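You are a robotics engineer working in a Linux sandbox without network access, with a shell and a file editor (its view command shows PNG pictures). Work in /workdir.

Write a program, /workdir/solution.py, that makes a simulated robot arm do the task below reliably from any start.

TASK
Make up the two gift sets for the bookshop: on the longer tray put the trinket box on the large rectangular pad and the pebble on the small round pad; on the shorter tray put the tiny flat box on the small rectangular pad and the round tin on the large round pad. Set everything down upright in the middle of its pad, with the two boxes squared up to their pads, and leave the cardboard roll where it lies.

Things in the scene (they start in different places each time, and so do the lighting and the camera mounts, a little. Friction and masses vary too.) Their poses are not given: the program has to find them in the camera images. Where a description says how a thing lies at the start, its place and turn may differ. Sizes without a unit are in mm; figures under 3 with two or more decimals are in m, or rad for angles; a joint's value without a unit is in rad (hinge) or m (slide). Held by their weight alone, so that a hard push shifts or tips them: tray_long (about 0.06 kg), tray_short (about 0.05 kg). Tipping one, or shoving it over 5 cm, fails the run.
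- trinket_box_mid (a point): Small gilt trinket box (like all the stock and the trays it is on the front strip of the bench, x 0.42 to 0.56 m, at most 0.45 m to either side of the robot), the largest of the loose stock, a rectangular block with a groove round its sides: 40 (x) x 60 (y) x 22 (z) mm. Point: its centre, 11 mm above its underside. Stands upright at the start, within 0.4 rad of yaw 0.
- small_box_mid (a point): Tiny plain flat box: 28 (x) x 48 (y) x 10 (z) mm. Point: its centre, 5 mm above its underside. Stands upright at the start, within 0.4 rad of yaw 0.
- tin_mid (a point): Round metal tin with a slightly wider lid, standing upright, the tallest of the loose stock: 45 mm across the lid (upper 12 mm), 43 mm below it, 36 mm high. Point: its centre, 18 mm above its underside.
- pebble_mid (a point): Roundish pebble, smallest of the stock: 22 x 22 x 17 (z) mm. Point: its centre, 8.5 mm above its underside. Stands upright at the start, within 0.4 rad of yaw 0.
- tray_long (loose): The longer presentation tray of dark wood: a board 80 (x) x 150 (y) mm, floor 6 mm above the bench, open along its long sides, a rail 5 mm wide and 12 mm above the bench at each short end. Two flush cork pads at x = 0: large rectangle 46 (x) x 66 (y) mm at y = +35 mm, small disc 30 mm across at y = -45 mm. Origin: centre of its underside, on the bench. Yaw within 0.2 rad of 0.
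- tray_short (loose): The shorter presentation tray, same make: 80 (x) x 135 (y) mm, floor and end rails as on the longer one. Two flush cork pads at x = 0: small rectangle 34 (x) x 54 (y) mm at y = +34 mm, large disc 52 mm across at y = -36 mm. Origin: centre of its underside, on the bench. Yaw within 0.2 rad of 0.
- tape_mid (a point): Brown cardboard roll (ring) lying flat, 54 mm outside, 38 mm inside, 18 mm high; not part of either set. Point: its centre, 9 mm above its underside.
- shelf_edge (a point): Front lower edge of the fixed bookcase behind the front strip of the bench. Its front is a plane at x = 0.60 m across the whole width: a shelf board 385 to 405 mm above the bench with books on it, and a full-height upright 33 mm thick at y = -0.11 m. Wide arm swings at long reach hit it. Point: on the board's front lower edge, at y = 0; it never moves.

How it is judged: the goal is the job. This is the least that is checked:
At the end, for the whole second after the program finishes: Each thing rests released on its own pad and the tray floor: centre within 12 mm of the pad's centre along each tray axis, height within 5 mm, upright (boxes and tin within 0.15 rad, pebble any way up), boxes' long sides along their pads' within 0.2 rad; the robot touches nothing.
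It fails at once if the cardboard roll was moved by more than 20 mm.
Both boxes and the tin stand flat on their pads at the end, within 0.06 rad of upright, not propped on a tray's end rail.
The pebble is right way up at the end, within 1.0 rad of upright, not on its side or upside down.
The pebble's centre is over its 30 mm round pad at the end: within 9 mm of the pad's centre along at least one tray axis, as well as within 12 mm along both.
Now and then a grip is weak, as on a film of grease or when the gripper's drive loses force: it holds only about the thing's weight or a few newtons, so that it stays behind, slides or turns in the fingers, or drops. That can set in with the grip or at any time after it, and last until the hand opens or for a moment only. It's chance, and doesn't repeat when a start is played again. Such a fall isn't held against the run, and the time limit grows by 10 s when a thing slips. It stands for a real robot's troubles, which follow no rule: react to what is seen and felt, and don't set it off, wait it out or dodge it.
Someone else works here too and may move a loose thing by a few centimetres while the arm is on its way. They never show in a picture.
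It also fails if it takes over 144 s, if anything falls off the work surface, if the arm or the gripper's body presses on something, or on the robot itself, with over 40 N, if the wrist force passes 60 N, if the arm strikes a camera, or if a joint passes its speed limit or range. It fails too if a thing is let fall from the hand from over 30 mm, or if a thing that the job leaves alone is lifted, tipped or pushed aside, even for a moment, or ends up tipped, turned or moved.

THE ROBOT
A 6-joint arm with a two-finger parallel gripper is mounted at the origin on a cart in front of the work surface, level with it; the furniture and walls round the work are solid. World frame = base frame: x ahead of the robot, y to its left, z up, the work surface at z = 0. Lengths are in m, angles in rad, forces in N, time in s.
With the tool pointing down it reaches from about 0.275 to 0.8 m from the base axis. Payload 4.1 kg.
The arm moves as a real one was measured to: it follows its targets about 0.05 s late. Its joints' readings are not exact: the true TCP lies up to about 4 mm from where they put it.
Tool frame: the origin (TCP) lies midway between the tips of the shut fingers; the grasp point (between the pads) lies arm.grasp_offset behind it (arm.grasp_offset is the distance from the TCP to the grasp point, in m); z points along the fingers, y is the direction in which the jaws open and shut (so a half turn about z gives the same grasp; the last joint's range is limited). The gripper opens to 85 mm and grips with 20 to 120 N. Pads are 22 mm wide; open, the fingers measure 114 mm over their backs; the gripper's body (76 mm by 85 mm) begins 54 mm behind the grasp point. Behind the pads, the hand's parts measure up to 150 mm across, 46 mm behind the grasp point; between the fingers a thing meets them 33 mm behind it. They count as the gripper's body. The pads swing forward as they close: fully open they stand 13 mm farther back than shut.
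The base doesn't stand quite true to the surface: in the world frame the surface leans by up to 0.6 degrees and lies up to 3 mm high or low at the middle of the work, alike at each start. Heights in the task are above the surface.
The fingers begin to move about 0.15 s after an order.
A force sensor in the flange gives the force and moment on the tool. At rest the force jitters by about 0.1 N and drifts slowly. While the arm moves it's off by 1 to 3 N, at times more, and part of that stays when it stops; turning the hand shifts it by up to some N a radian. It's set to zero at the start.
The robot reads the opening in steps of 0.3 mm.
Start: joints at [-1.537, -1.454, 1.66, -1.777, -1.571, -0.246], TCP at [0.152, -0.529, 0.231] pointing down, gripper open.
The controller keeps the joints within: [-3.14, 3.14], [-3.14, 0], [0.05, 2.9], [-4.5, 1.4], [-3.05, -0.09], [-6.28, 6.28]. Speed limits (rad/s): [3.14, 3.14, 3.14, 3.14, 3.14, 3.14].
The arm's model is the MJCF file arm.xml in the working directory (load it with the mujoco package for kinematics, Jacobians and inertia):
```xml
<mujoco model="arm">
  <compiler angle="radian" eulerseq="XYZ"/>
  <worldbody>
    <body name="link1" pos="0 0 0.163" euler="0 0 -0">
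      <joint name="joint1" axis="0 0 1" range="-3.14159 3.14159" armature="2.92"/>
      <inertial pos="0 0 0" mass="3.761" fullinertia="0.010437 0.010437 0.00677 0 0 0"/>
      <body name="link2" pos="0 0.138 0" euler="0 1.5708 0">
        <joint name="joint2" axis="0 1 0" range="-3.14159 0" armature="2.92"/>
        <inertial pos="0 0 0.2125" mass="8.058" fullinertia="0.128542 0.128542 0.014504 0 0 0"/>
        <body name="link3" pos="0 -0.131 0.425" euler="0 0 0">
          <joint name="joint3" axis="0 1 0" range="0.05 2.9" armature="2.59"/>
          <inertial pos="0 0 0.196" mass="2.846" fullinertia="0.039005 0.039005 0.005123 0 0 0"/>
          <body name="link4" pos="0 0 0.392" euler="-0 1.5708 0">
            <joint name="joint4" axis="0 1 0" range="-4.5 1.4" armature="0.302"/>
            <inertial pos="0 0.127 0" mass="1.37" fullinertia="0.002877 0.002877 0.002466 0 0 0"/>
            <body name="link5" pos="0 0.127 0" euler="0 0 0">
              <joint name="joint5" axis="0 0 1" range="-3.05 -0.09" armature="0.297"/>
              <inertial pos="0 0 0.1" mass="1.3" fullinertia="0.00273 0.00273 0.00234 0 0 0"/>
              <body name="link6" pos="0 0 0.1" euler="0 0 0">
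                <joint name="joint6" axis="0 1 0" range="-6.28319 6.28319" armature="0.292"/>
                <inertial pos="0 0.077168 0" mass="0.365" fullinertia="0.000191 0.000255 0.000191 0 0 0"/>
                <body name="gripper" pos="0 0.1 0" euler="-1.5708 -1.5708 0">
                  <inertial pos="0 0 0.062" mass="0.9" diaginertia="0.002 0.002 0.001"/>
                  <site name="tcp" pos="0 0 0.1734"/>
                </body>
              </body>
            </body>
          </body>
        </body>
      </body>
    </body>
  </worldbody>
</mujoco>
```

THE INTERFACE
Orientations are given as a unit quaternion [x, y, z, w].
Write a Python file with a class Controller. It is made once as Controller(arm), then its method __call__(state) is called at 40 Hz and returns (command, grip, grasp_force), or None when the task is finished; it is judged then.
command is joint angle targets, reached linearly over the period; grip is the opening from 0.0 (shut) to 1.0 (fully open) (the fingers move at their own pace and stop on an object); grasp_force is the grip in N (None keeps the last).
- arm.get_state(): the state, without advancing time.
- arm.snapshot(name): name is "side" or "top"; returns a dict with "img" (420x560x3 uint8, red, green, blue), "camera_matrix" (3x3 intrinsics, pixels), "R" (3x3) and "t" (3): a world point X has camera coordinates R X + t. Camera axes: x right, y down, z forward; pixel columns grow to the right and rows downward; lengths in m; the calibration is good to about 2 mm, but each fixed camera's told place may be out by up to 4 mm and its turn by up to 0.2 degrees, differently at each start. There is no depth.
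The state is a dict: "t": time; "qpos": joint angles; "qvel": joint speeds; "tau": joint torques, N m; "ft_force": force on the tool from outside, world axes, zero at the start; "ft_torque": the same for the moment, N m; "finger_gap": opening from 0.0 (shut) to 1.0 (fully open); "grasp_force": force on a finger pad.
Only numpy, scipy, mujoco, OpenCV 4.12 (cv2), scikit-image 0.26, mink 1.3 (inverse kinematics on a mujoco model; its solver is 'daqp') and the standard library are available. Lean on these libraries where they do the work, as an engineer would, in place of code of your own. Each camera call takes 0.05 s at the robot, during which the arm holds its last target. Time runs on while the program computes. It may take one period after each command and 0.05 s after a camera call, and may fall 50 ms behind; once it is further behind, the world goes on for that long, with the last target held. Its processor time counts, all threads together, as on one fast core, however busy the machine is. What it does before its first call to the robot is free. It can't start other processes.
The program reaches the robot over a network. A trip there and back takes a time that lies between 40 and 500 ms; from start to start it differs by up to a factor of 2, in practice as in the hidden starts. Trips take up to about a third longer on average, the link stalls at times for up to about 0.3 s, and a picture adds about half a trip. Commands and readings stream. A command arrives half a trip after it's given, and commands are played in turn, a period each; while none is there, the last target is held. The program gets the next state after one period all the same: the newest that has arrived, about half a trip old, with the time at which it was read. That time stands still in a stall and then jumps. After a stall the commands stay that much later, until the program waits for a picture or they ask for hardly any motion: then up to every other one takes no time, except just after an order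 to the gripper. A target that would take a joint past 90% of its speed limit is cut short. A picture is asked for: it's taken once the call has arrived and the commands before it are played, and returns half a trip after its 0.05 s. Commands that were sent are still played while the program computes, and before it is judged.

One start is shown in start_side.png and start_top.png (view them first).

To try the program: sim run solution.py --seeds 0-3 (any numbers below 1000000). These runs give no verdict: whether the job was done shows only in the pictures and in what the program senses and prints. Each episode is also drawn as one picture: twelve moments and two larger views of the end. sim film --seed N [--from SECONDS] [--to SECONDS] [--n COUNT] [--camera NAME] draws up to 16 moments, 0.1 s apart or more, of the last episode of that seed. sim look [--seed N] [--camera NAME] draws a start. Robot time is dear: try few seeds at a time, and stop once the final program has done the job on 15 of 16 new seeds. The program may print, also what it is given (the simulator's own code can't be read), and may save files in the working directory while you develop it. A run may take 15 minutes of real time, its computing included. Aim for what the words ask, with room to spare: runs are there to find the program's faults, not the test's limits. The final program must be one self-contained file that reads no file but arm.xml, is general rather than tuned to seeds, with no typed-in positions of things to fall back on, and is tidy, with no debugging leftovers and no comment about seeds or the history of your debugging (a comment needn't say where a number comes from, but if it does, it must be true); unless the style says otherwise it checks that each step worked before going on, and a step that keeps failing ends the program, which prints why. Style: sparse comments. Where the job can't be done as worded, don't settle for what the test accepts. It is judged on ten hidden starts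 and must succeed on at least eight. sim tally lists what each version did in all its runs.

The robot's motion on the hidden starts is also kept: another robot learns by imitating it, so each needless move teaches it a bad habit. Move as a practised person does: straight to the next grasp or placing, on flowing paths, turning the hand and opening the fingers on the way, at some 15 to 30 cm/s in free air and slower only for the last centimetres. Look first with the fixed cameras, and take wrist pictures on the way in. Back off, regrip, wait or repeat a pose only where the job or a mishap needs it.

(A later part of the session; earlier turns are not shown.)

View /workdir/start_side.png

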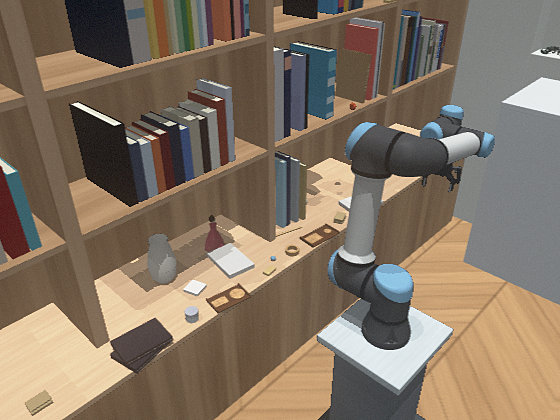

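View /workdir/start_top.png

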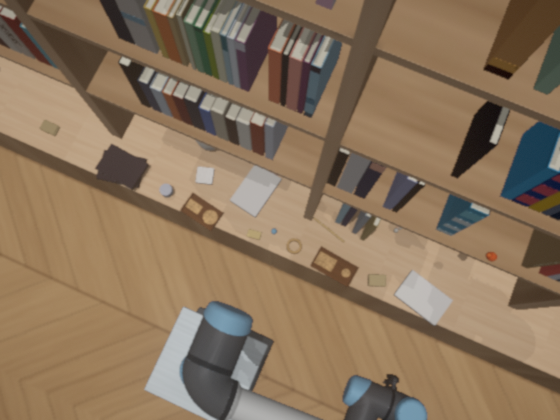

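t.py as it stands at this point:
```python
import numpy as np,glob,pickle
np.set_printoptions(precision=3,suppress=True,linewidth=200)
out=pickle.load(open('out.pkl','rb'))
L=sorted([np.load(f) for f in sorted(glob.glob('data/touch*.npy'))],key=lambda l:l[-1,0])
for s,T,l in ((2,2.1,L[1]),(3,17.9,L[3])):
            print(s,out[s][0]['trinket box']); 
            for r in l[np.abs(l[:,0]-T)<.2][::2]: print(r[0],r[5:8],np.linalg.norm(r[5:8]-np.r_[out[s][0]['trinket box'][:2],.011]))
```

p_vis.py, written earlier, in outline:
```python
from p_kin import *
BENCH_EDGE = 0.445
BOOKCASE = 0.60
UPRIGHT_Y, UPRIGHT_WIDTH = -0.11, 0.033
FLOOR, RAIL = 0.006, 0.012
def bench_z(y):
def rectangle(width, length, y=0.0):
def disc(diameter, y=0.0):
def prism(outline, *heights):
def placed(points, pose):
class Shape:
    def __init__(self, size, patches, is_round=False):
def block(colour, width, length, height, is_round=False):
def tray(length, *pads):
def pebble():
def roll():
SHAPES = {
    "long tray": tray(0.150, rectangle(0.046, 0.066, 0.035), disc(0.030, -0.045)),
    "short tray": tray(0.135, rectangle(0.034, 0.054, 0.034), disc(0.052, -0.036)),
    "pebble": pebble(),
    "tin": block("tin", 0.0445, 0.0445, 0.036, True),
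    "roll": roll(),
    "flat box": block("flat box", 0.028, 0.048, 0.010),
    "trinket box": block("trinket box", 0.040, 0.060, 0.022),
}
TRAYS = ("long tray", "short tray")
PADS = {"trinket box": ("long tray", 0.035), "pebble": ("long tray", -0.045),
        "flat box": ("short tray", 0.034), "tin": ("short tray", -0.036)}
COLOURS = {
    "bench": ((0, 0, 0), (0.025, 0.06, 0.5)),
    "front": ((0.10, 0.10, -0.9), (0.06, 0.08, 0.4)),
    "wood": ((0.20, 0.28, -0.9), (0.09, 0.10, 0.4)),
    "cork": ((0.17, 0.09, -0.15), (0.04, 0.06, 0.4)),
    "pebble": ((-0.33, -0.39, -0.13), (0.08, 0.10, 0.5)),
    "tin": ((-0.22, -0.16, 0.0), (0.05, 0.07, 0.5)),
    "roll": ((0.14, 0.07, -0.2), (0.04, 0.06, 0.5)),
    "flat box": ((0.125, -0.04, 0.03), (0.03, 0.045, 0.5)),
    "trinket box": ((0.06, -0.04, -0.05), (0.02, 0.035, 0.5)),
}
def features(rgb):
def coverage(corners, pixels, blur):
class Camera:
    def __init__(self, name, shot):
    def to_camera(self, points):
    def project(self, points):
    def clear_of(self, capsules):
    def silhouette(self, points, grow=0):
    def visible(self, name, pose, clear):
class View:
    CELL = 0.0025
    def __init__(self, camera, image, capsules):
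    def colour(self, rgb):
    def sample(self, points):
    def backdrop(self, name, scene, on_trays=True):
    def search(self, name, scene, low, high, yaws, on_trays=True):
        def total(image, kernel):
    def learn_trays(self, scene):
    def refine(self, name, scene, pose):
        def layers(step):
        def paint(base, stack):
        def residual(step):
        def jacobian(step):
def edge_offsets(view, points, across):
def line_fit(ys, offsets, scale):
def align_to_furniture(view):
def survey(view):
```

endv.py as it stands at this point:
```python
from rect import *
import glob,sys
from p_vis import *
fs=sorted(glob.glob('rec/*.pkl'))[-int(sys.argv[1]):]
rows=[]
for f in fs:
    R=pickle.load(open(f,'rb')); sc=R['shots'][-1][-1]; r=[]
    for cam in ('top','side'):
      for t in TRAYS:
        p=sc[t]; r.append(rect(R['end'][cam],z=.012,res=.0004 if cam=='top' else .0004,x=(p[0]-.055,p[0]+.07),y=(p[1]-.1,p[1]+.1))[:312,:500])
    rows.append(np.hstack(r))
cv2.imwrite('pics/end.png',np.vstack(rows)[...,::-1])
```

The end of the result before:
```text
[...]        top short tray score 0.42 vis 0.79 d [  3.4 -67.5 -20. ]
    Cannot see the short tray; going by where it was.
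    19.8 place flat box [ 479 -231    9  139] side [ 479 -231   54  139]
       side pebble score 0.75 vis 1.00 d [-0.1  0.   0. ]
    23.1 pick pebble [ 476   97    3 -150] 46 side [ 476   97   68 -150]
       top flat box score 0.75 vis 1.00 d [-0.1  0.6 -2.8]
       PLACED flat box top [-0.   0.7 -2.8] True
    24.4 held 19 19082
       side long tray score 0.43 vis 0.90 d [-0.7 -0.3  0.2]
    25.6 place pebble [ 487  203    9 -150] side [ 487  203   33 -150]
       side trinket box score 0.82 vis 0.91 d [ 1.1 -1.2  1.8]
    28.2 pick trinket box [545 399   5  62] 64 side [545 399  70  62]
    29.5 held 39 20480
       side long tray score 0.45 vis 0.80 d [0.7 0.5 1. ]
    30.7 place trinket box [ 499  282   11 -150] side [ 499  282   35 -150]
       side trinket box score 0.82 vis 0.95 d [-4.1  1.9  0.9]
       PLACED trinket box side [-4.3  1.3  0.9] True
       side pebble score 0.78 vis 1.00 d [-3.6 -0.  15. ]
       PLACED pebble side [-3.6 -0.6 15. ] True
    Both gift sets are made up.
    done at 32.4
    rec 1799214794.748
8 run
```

```bash
cd /workdir; cat > t.py <<'E'
import pickle,numpy as np
np.set_printoptions(precision=1,suppress=True,linewidth=200)
for f,wins in (('1799214730.282',[(20.3,21.4),(24.1,24.9),(27.9,29.4)]),('1799214794.748',[(10.9,11.7),(14.5,15.2)])):
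    L=np.array(pickle.load(open(f'rec/{f}.pkl','rb'))['log'])
    for a,b in wins:
        print(f,'t cmdz z f gap gf')
        for r in L[(L[:,0]>a)&(L[:,0]<b)][::2]: print(round(r[0],2),np.r_[r[3]*1000,r[7]*1000-4.5,r[9:12],r[12]*85,r[13]])
    print(L[(L[:,0]>24.5)&(L[:,0]<28)][::4,12:14].T*[[85],[1]])
E
python t.py
cat > endv.py <<'E'
from p_vis import *
import glob,sys,pickle
def endviews(R):
    V={}
    for n in ('top','side'):
        c=Camera(n,R['end'][n]); c.shift,c.colours=R['cams'][n]; V[n]=View(c,R['end'][n]['img'],K.capsules(R['q'],.06))
    return V
K=Kinematics()
if __name__=='__main__':
  fs=sorted(glob.glob('rec/*.pkl'))[-int(sys.argv[1]):]; rows=[]
  for f in fs:
    R=pickle.load(open(f,'rb')); sc=R['scene']; r=[]; V=endviews(R)
    for t in TRAYS:
        p=sc[t]; X,Y=np.meshgrid(np.arange(.048,-.048,-.0004),np.arange(.092,-.092,-.0004),indexing='ij')
        P=placed(np.c_[X.ravel(),Y.ravel(),0*X.ravel()+.012],p).reshape(X.shape+(3,))
        r.append(cv2.remap(R['end']['top']['img'],V['top'].camera.project(P),None,cv2.INTER_CUBIC))
    cv2.putText(r[0],f[-11:-4],(3,14),0,.5,(255,255,255)); rows.append(np.hstack(r))
  if len(rows)%2: rows.append(0*rows[0])
  cv2.imwrite('pics/end.png',np.vstack([np.hstack(rows[i:i+2]) for i in range(0,len(rows),2)])[...,::-1])
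E
python endv.py 8
```

View /workdir/pics/end.png

```text
1799214730.282 t cmdz z f gap gf
20.48 [ 5.1  5.1 -0.1 -0.2 -0.6 61.6  0. ]
20.52 [ 5.1  5.1 -0.1  0.1 -0.4 54.7  0. ]
20.58 [ 5.1  5.1 -0.3 -0.1 -0.4 47.4  0. ]
20.62 [ 5.1  5.1  0.3 -0.9  0.6 39.7  1.1]
20.68 [ 5.3  5.3  0.   0.1  1.4 39.1 20.7]
20.72 [ 6.5  5.3 -0.1 -0.1  1.1 39.1 20.7]
20.78 [ 9.9  5.3 -0.1 -0.1  1.  39.1 20.7]
20.82 [15.5  5.2 -0.   0.2  0.6 39.1 20.7]
20.88 [23.3  5.3  0.1  0.  -0.9 39.4 16.9]
20.92 [32.5  6.   0.8 -0.2 -1.3 39.7  2.5]
20.98 [40.6  8.4  0.3 -0.  -2.1 39.7  1.4]
21.02 [46.9 13.1 -0.1 -0.  -2.1 39.7  1.1]
21.08 [52.  20.1 -0.3 -0.2 -1.7 39.7  0.5]
21.12 [56.3 29.   0.4 -0.  -0.5 35.9  0. ]
21.18 [59.1 37.9  1.   1.   0.3 27.9  0. ]
21.22 [60.7 45.2  0.2  2.2  0.6 20.   0. ]
21.28 [61.5 50.6  0.6  1.8 -0.2 12.   0. ]
21.32 [61.8 55.1  0.1  1.2 -0.8  3.8  0. ]
21.38 [61.8 58.4 -0.4 -1.1  0.4  0.3  0. ]
1799214730.282 t cmdz z f gap gf
24.16 [ 5.1  5.1  0.3 -0.3 -0.5 61.6  0. ]
24.21 [ 5.1  5.1  0.3 -0.1 -0.2 54.7  0. ]
24.26 [ 5.1  5.1  0.2 -0.3 -0.2 47.4  0. ]
24.31 [ 5.1  5.1  0.4 -0.9  0.9 39.7  1. ]
24.36 [ 5.3  5.3  0.2 -0.1  1.2 39.1 20.7]
24.41 [ 6.5  5.3  0.3  0.1  1.3 39.1 20.7]
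24.46 [ 9.9  5.3  0.2  0.2  1.1 39.1 20.7]
24.51 [15.5  5.3  0.3 -0.1  1.3 39.1 20.7]
24.56 [23.3  5.3  0.4  0.2 -0.5 39.1 20.5]
24.61 [32.5  5.8  0.3  0.1 -1.3 39.1 20.5]
24.66 [40.6  7.8 -0.  -0.1 -1.8 39.1 20.5]
24.71 [46.9 12.1  0.6 -1.1 -1.9 39.1 20.5]
24.76 [52.  18.7  0.3 -1.1 -1.9 39.1 20.5]
24.81 [56.3 27.4  0.1 -0.3 -1.3 39.1 20.5]
24.86 [59.6 36.4  0.7  0.9 -0.5 39.1 20.5]
1799214730.282 t cmdz z f gap gf
27.94 [34.9 35.2  0.  -0.4 -1.  38.9 24.4]
27.99 [33.6 35.2 -0.1 -0.4 -0.7 38.9 24.4]
28.04 [30.4 35.2 -0.1 -0.2 -0.8 38.9 24.4]
28.09 [26.1 35.2  0.  -0.4 -0.8 38.9 24.4]
28.14 [22.4 35.1  0.4 -0.4 -0.9 38.9 24.4]
28.19 [19.6 34.5  0.3 -0.7 -0.1 38.9 24.4]
28.24 [17.3 32.4  0.3 -0.7 -0.3 38.9 24.4]
28.29 [15.6 28.6  0.2 -0.3 -0.2 38.9 24.4]
28.34 [14.2 24.5 -0.2  0.2 -0.4 38.9 24.4]
28.39 [13.6 21.2 -1.  -3.1 10.5 38.9 25.4]
28.44 [14.2 19.2  0.5 -3.2  9.8 38.9 25.4]
28.49 [16.4 17.8 -5.7  3.5 41.2 38.9 28.3]
28.54 [20.5 17.3 -3.4  3.6 48.5 38.9 29.1]
28.59 [24.5 16.1  1.6  2.   7.6 38.9 25.9]
28.64 [26.5 15.2  2.9 -0.7 10.9 38.9 25.9]
28.69 [27.  16.1  0.7 -1.3  2.4 38.9 25.2]
28.74 [27.  18.6 -0.  -0.5 -2.2 38.9 25. ]
28.79 [26.6 22.6  0.3 -0.2 -0.1 38.9 25. ]
28.84 [24.5 25.8  0.3 -0.3 -0.2 38.9 25. ]
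28.89 [21.8 27.2  0.4 -0.1 -0.5 38.9 25. ]
28.94 [19.5 27.4  0.5 -0.3 -1.3 38.9 25. ]
28.99 [17.7 27.1  0.2  0.3 -0.5 38.9 25. ]
29.04 [16.3 26.   0.3 -0.3  0.3 38.9 25. ]
29.09 [15.3 23.5  0.2 -0.9 -0.4 38.9 25. ]
29.14 [14.4 20.9  0.2 -0.1 -0.9 38.9 25. ]
29.19 [13.6 18.7 -0.1 -0.  -1.2 38.9 25. ]
29.24 [12.9 17.1  0.  -0.2 -0.8 38.9 25. ]
29.29 [12.9 16.  -1.1  1.7  7.  38.9 25.6]
29.34 [12.9 15.4 -1.5  2.9 13.6 38.9 26.1]
29.39 [12.9 14.9 -4.4  4.9 25.6 38.9 27. ]
[[39.1 39.1 39.1 39.1 39.1 39.1 39.1 39.7 38.9 38.9 38.9 38.9 38.9 38.9 38.9 38.9 38.9 38.9 38.9 38.9 38.9 38.9 38.9 38.9 38.9 38.9 38.9 38.9 38.9 38.9]
 [20.7 20.5 20.5 20.5 20.5 20.5 20.5  3.9 24.4 24.4 24.4 24.4 24.4 24.4 24.4 24.4 24.4 24.4 24.4 24.4 24.4 24.4 24.4 24.4 24.4 24.4 24.4 24.4 24.4 24.4]]
1799214794.748 t cmdz z f gap gf
10.92 [ 2.4  2.4  0.4  0.5  0.6 31.5  0. ]
10.97 [ 2.4  2.5  0.5  0.7  0.4 27.1 21.4]
11.02 [ 3.   2.5  0.4  0.5  2.  27.1 21.6]
11.07 [ 5.2  2.5  0.4  0.5  2.1 27.1 21.6]
11.12 [ 9.7  2.5  0.3  0.4  2.2 27.1 21.6]
11.17 [16.4  2.5  0.7  0.7  1.  27.1 21.5]
11.22 [25.   2.8  0.1  0.7 -0.8 27.6  6.4]
11.27 [35.1  4.2  0.3  0.5 -0.9 27.9  2.1]
11.32 [45.2  7.8  0.7  0.5 -1.3 27.9  1.4]
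11.37 [53.1 13.7  0.1  0.9 -0.9 26.   0. ]
11.42 [57.3 21.7  0.3  1.8 -1.  17.8  0. ]
11.47 [59.3 31.4  1.5  2.4 -0.8  9.9  0. ]
11.52 [59.9 41.7  0.6  2.  -0.   1.9  0. ]
11.57 [60.2 50.7  1.2  0.9  2.   0.   0. ]
11.62 [60.2 56.6  0.3 -1.3  1.6  0.   0. ]
11.67 [60.2 59.3 -0.9 -0.4  0.3  0.   0. ]
1799214794.748 t cmdz z f gap gf
14.52 [ 2.4  2.4 -0.   0.6 -0.  38.9  0. ]
14.57 [ 2.4  2.4 -0.1  0.8  0.1 31.5  0.1]
14.62 [ 2.4  2.5  0.1  0.7 -0.5 27.1 21.7]
14.67 [ 3.   2.5 -0.1  0.5  1.4 27.1 21.9]
14.72 [ 5.2  2.5  0.1  0.7  1.2 27.1 21.9]
14.77 [ 9.7  2.5 -0.2  0.9  1.2 27.1 21.9]
14.82 [16.4  2.5  0.2  1.   0.2 27.1 21.8]
14.87 [25.   2.8  0.1  0.5 -1.2 27.6  6.6]
14.92 [35.1  4.2 -0.2  0.7 -2.  27.9  1.9]
14.97 [45.2  7.8  0.4  0.9 -1.7 27.9  0.9]
15.02 [53.2 13.7  0.5  1.  -1.8 27.1  0. ]
15.07 [58.  21.7  0.7  1.4 -0.8 20.5  0. ]
15.12 [59.9 31.4  2.   1.6 -1.3 12.3  0. ]
15.17 [60.3 41.7  1.2  1.7  0.4  4.4  0. ]
[[19.2 19.2 19.2 19.2 19.2 19.2 19.2 19.2 19.2 19.2 19.2 19.2 19.2 19.2 19.2 19.2 19.2 19.2 19.2 28.7 35.  35.  35.  35.  35.  37.5 52.  63.8 64.  64.  64.  64. ]
 [19.5 19.5 19.5 19.6 19.6 19.6 19.6 19.6 19.6 19.6 19.6 19.6 19.6 19.6 19.6 19.6 19.6 19.6 19.6  0.   0.   0.   0.   0.   0.   0.   0.   0.   0.   0.   0.   0. ]]
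```

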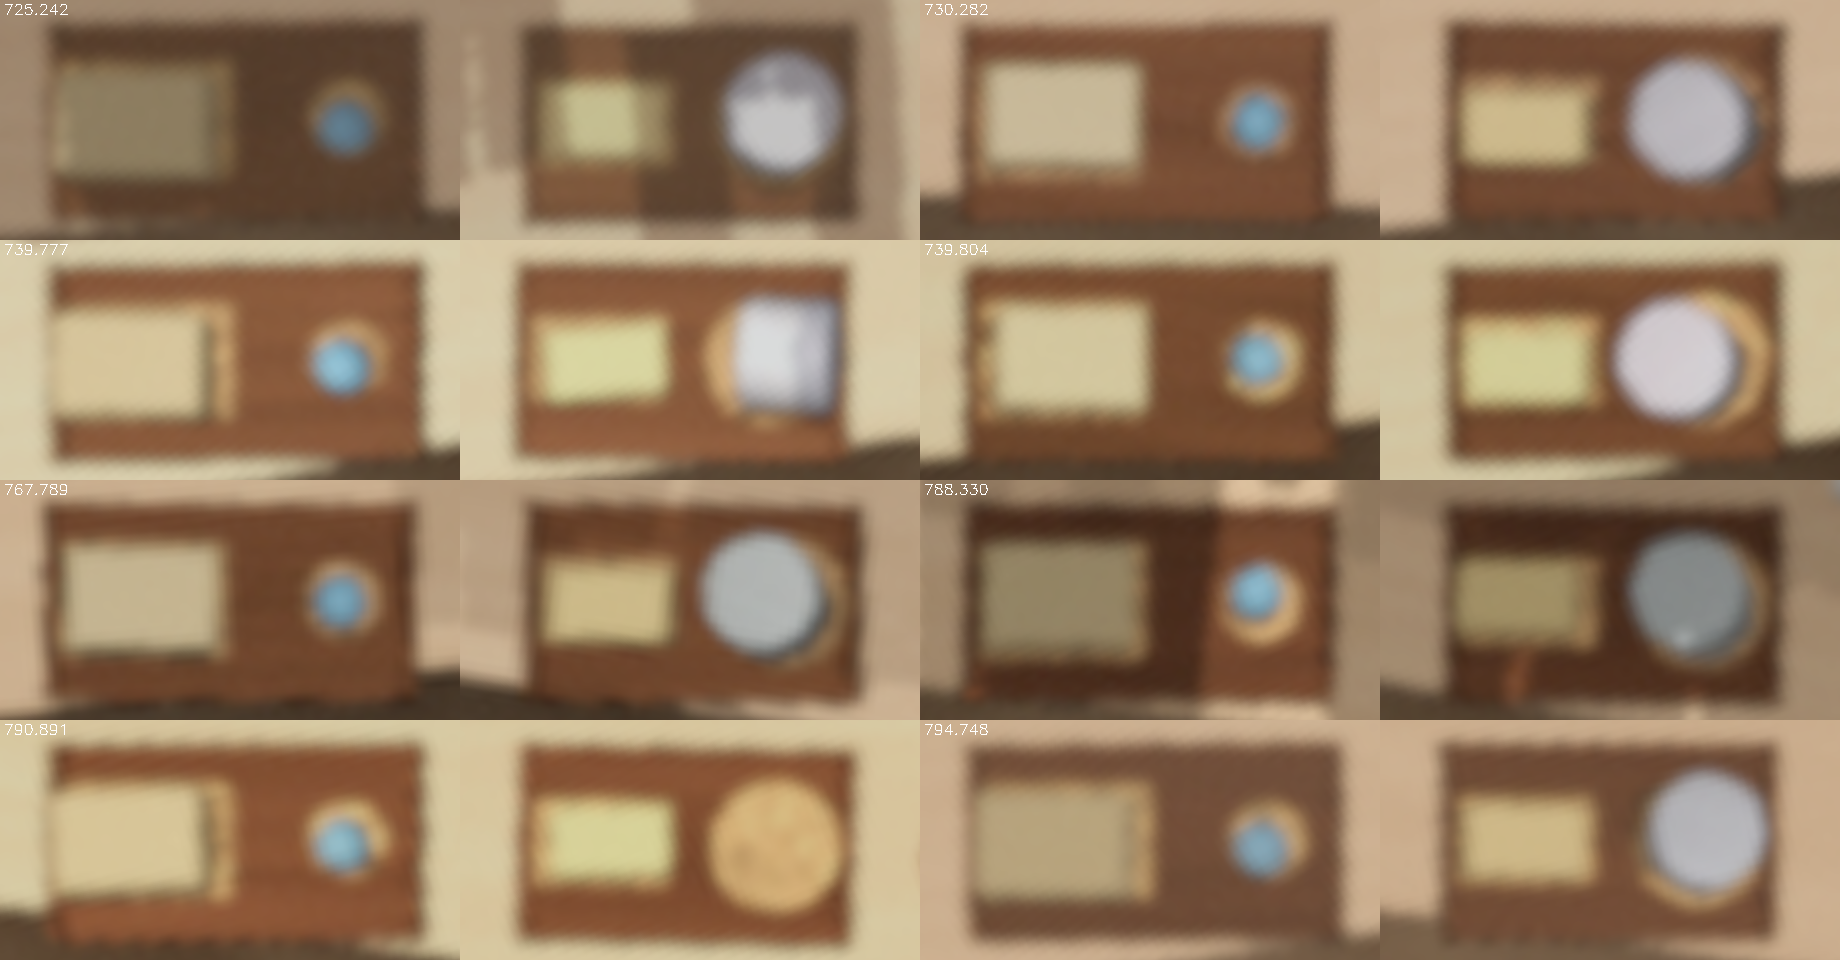

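```bash
cd /workdir; cat > t.py <<'E'
from p_vis import *
import pickle
from scipy.special import erf
np.set_printoptions(precision=3,suppress=True,linewidth=200)
k=Kinematics(); q0=np.array([-1.537, -1.454, 1.66, -1.777, -1.571, -0.246]); caps=k.capsules(q0,.085)
out=pickle.load(open('out.pkl','rb'))
for cam in ('top','side'):
 for i in (0,3,10,12,18,15):
  o=pickle.load(open(f'data/s{i}.pkl','rb')); c=Camera(cam,o[cam+'0']); img=(o[cam+'0']['img'].astype(float)+o[cam+'1']['img'])/2
  p=out[i][cam=='side']['long tray']
  if cam=='side': img=cv2.GaussianBlur(img,(0,0),.8)
  # far long edge of the tray
  a,b=c.project(placed(np.array([[.04,-.055,.006],[.04,.055,.006]]),p)); d=(b-a)/np.linalg.norm(b-a); n=np.array([-d[1],d[0]])
  Y,X=np.mgrid[:420,:560]; P=np.stack([X,Y],-1)-a; s=P@d; t=P@n
  m=(s>0)&(s<np.linalg.norm(b-a))&(np.abs(t)<3.6); T,S,I=t[m],s[m],img[m]
  r=[]
  for g in (.7,1,1.5,2.2):
    f=lambda x:((x[3:6]**g+(x[6:9]**g-x[3:6]**g)*(.5+.5*np.tanh((T-x[0]-x[2]*(S-S.mean()))/x[1]))[:,None])**(1/g)-I).ravel()
    F=least_squares(f,np.r_[0,1,0,I[T<-2].mean(0),I[T>2].mean(0)]); r.append(np.r_[g,F.x[:2],np.std(F.fun)])
  print(cam,i,np.array(r).ravel())
  ch=[]
  for j in range(3):
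    f=lambda x:(x[3]+(x[4]-x[3])*(.5+.5*np.tanh((T-x[0]-x[2]*(S-S.mean()))/x[1]))-I[:,j]); ch.append(least_squares(f,[0,1,0,100,101]).x[:2])
  print('    ',np.ravel(ch))
E
python t.py
```

```text
top 0 [ 0.7   -0.206  1.017  2.636  1.    -0.134  1.01   2.59   1.5   -0.018  0.989  2.564  2.2    0.128  0.945  2.63 ]
     [-0.105  0.978 -0.145  1.006 -0.152  1.046]
top 3 [ 0.7   -0.097  1.01   1.525  1.    -0.039  1.006  1.446  1.5    0.055  0.992  1.365  2.2    0.177  0.962  1.364]
     [ 0.021  1.008 -0.053  0.999 -0.071  1.007]
top 10 [ 0.7   -0.227  0.998  2.298  1.    -0.17   0.993  2.291  1.5   -0.077  0.979  2.299  2.2    0.045  0.951  2.35 ]
     [-226.331    0.374   -0.18     0.989   -0.165    1.005]
top 12 [ 0.7   -0.218  0.977  3.069  1.    -0.154  0.972  3.027  1.5   -0.052  0.955  2.998  2.2    0.08   0.919  3.036]
     [-11.526  -0.435  -0.164   0.969  -0.176   0.984]
top 18 [ 0.7   -0.361  1.047  1.757  1.    -0.291  1.04   1.705  1.5   -0.18   1.02   1.676  2.2   -0.037  0.979  1.753]
     [-0.257  1.021 -0.306  1.041 -0.309  1.056]
top 15 [ 0.7   -0.211  1.012  2.407  1.    -0.156  1.008  2.363  1.5   -0.066  0.996  2.321  2.2    0.053  0.969  2.328]
     [-0.09   0.989 -0.184  1.001 -0.166  1.026]
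side 0 [ 0.7   -0.356  0.755  7.439  1.    -0.298  0.749  7.427  1.5   -0.205  0.733  7.417  2.2   -0.088  0.7    7.423]
     [181.736   0.073  -0.297   0.747  -0.309   0.769]
side 3 [ 0.7   -0.18   0.726  8.171  1.    -0.137  0.722  8.168  1.5   -0.066  0.712  8.168  2.2    0.027  0.692  8.18 ]
     [-0.144 -0.718 -0.124 -0.72  -0.146  0.73 ]
side 10 [ 0.7   -0.255  0.787  5.488  1.    -0.217  0.784  5.487  1.5   -0.155  0.777  5.485  2.2   -0.071  0.764  5.484]
     [-75.277  -8.193  -0.213  -0.781  -0.22    0.805]
side 12 [ 0.7   -0.182  0.618 18.239  1.    -0.145  0.616 18.233  1.5   -0.085  0.608 18.228  2.2   -0.005  0.592 18.228]
     [ 9167724.128 -8841785.746       -0.147       -0.608  1349423.432  -491910.773]
side 18 [ 0.7   -0.206  0.696 10.711  1.    -0.163  0.693 10.706  1.5   -0.092  0.683 10.701  2.2   -0.001  0.663 10.701]
     [ -0.161  -0.675 398.445  -0.623  -0.177   0.72 ]
side 15 [ 0.7   -0.346  0.771  7.631  1.    -0.285  0.764  7.621  1.5   -0.189  0.746  7.629  2.2   -0.068  0.709  7.685]
     [-0.292 -0.74  -0.276  0.766 -0.291  0.788]
```

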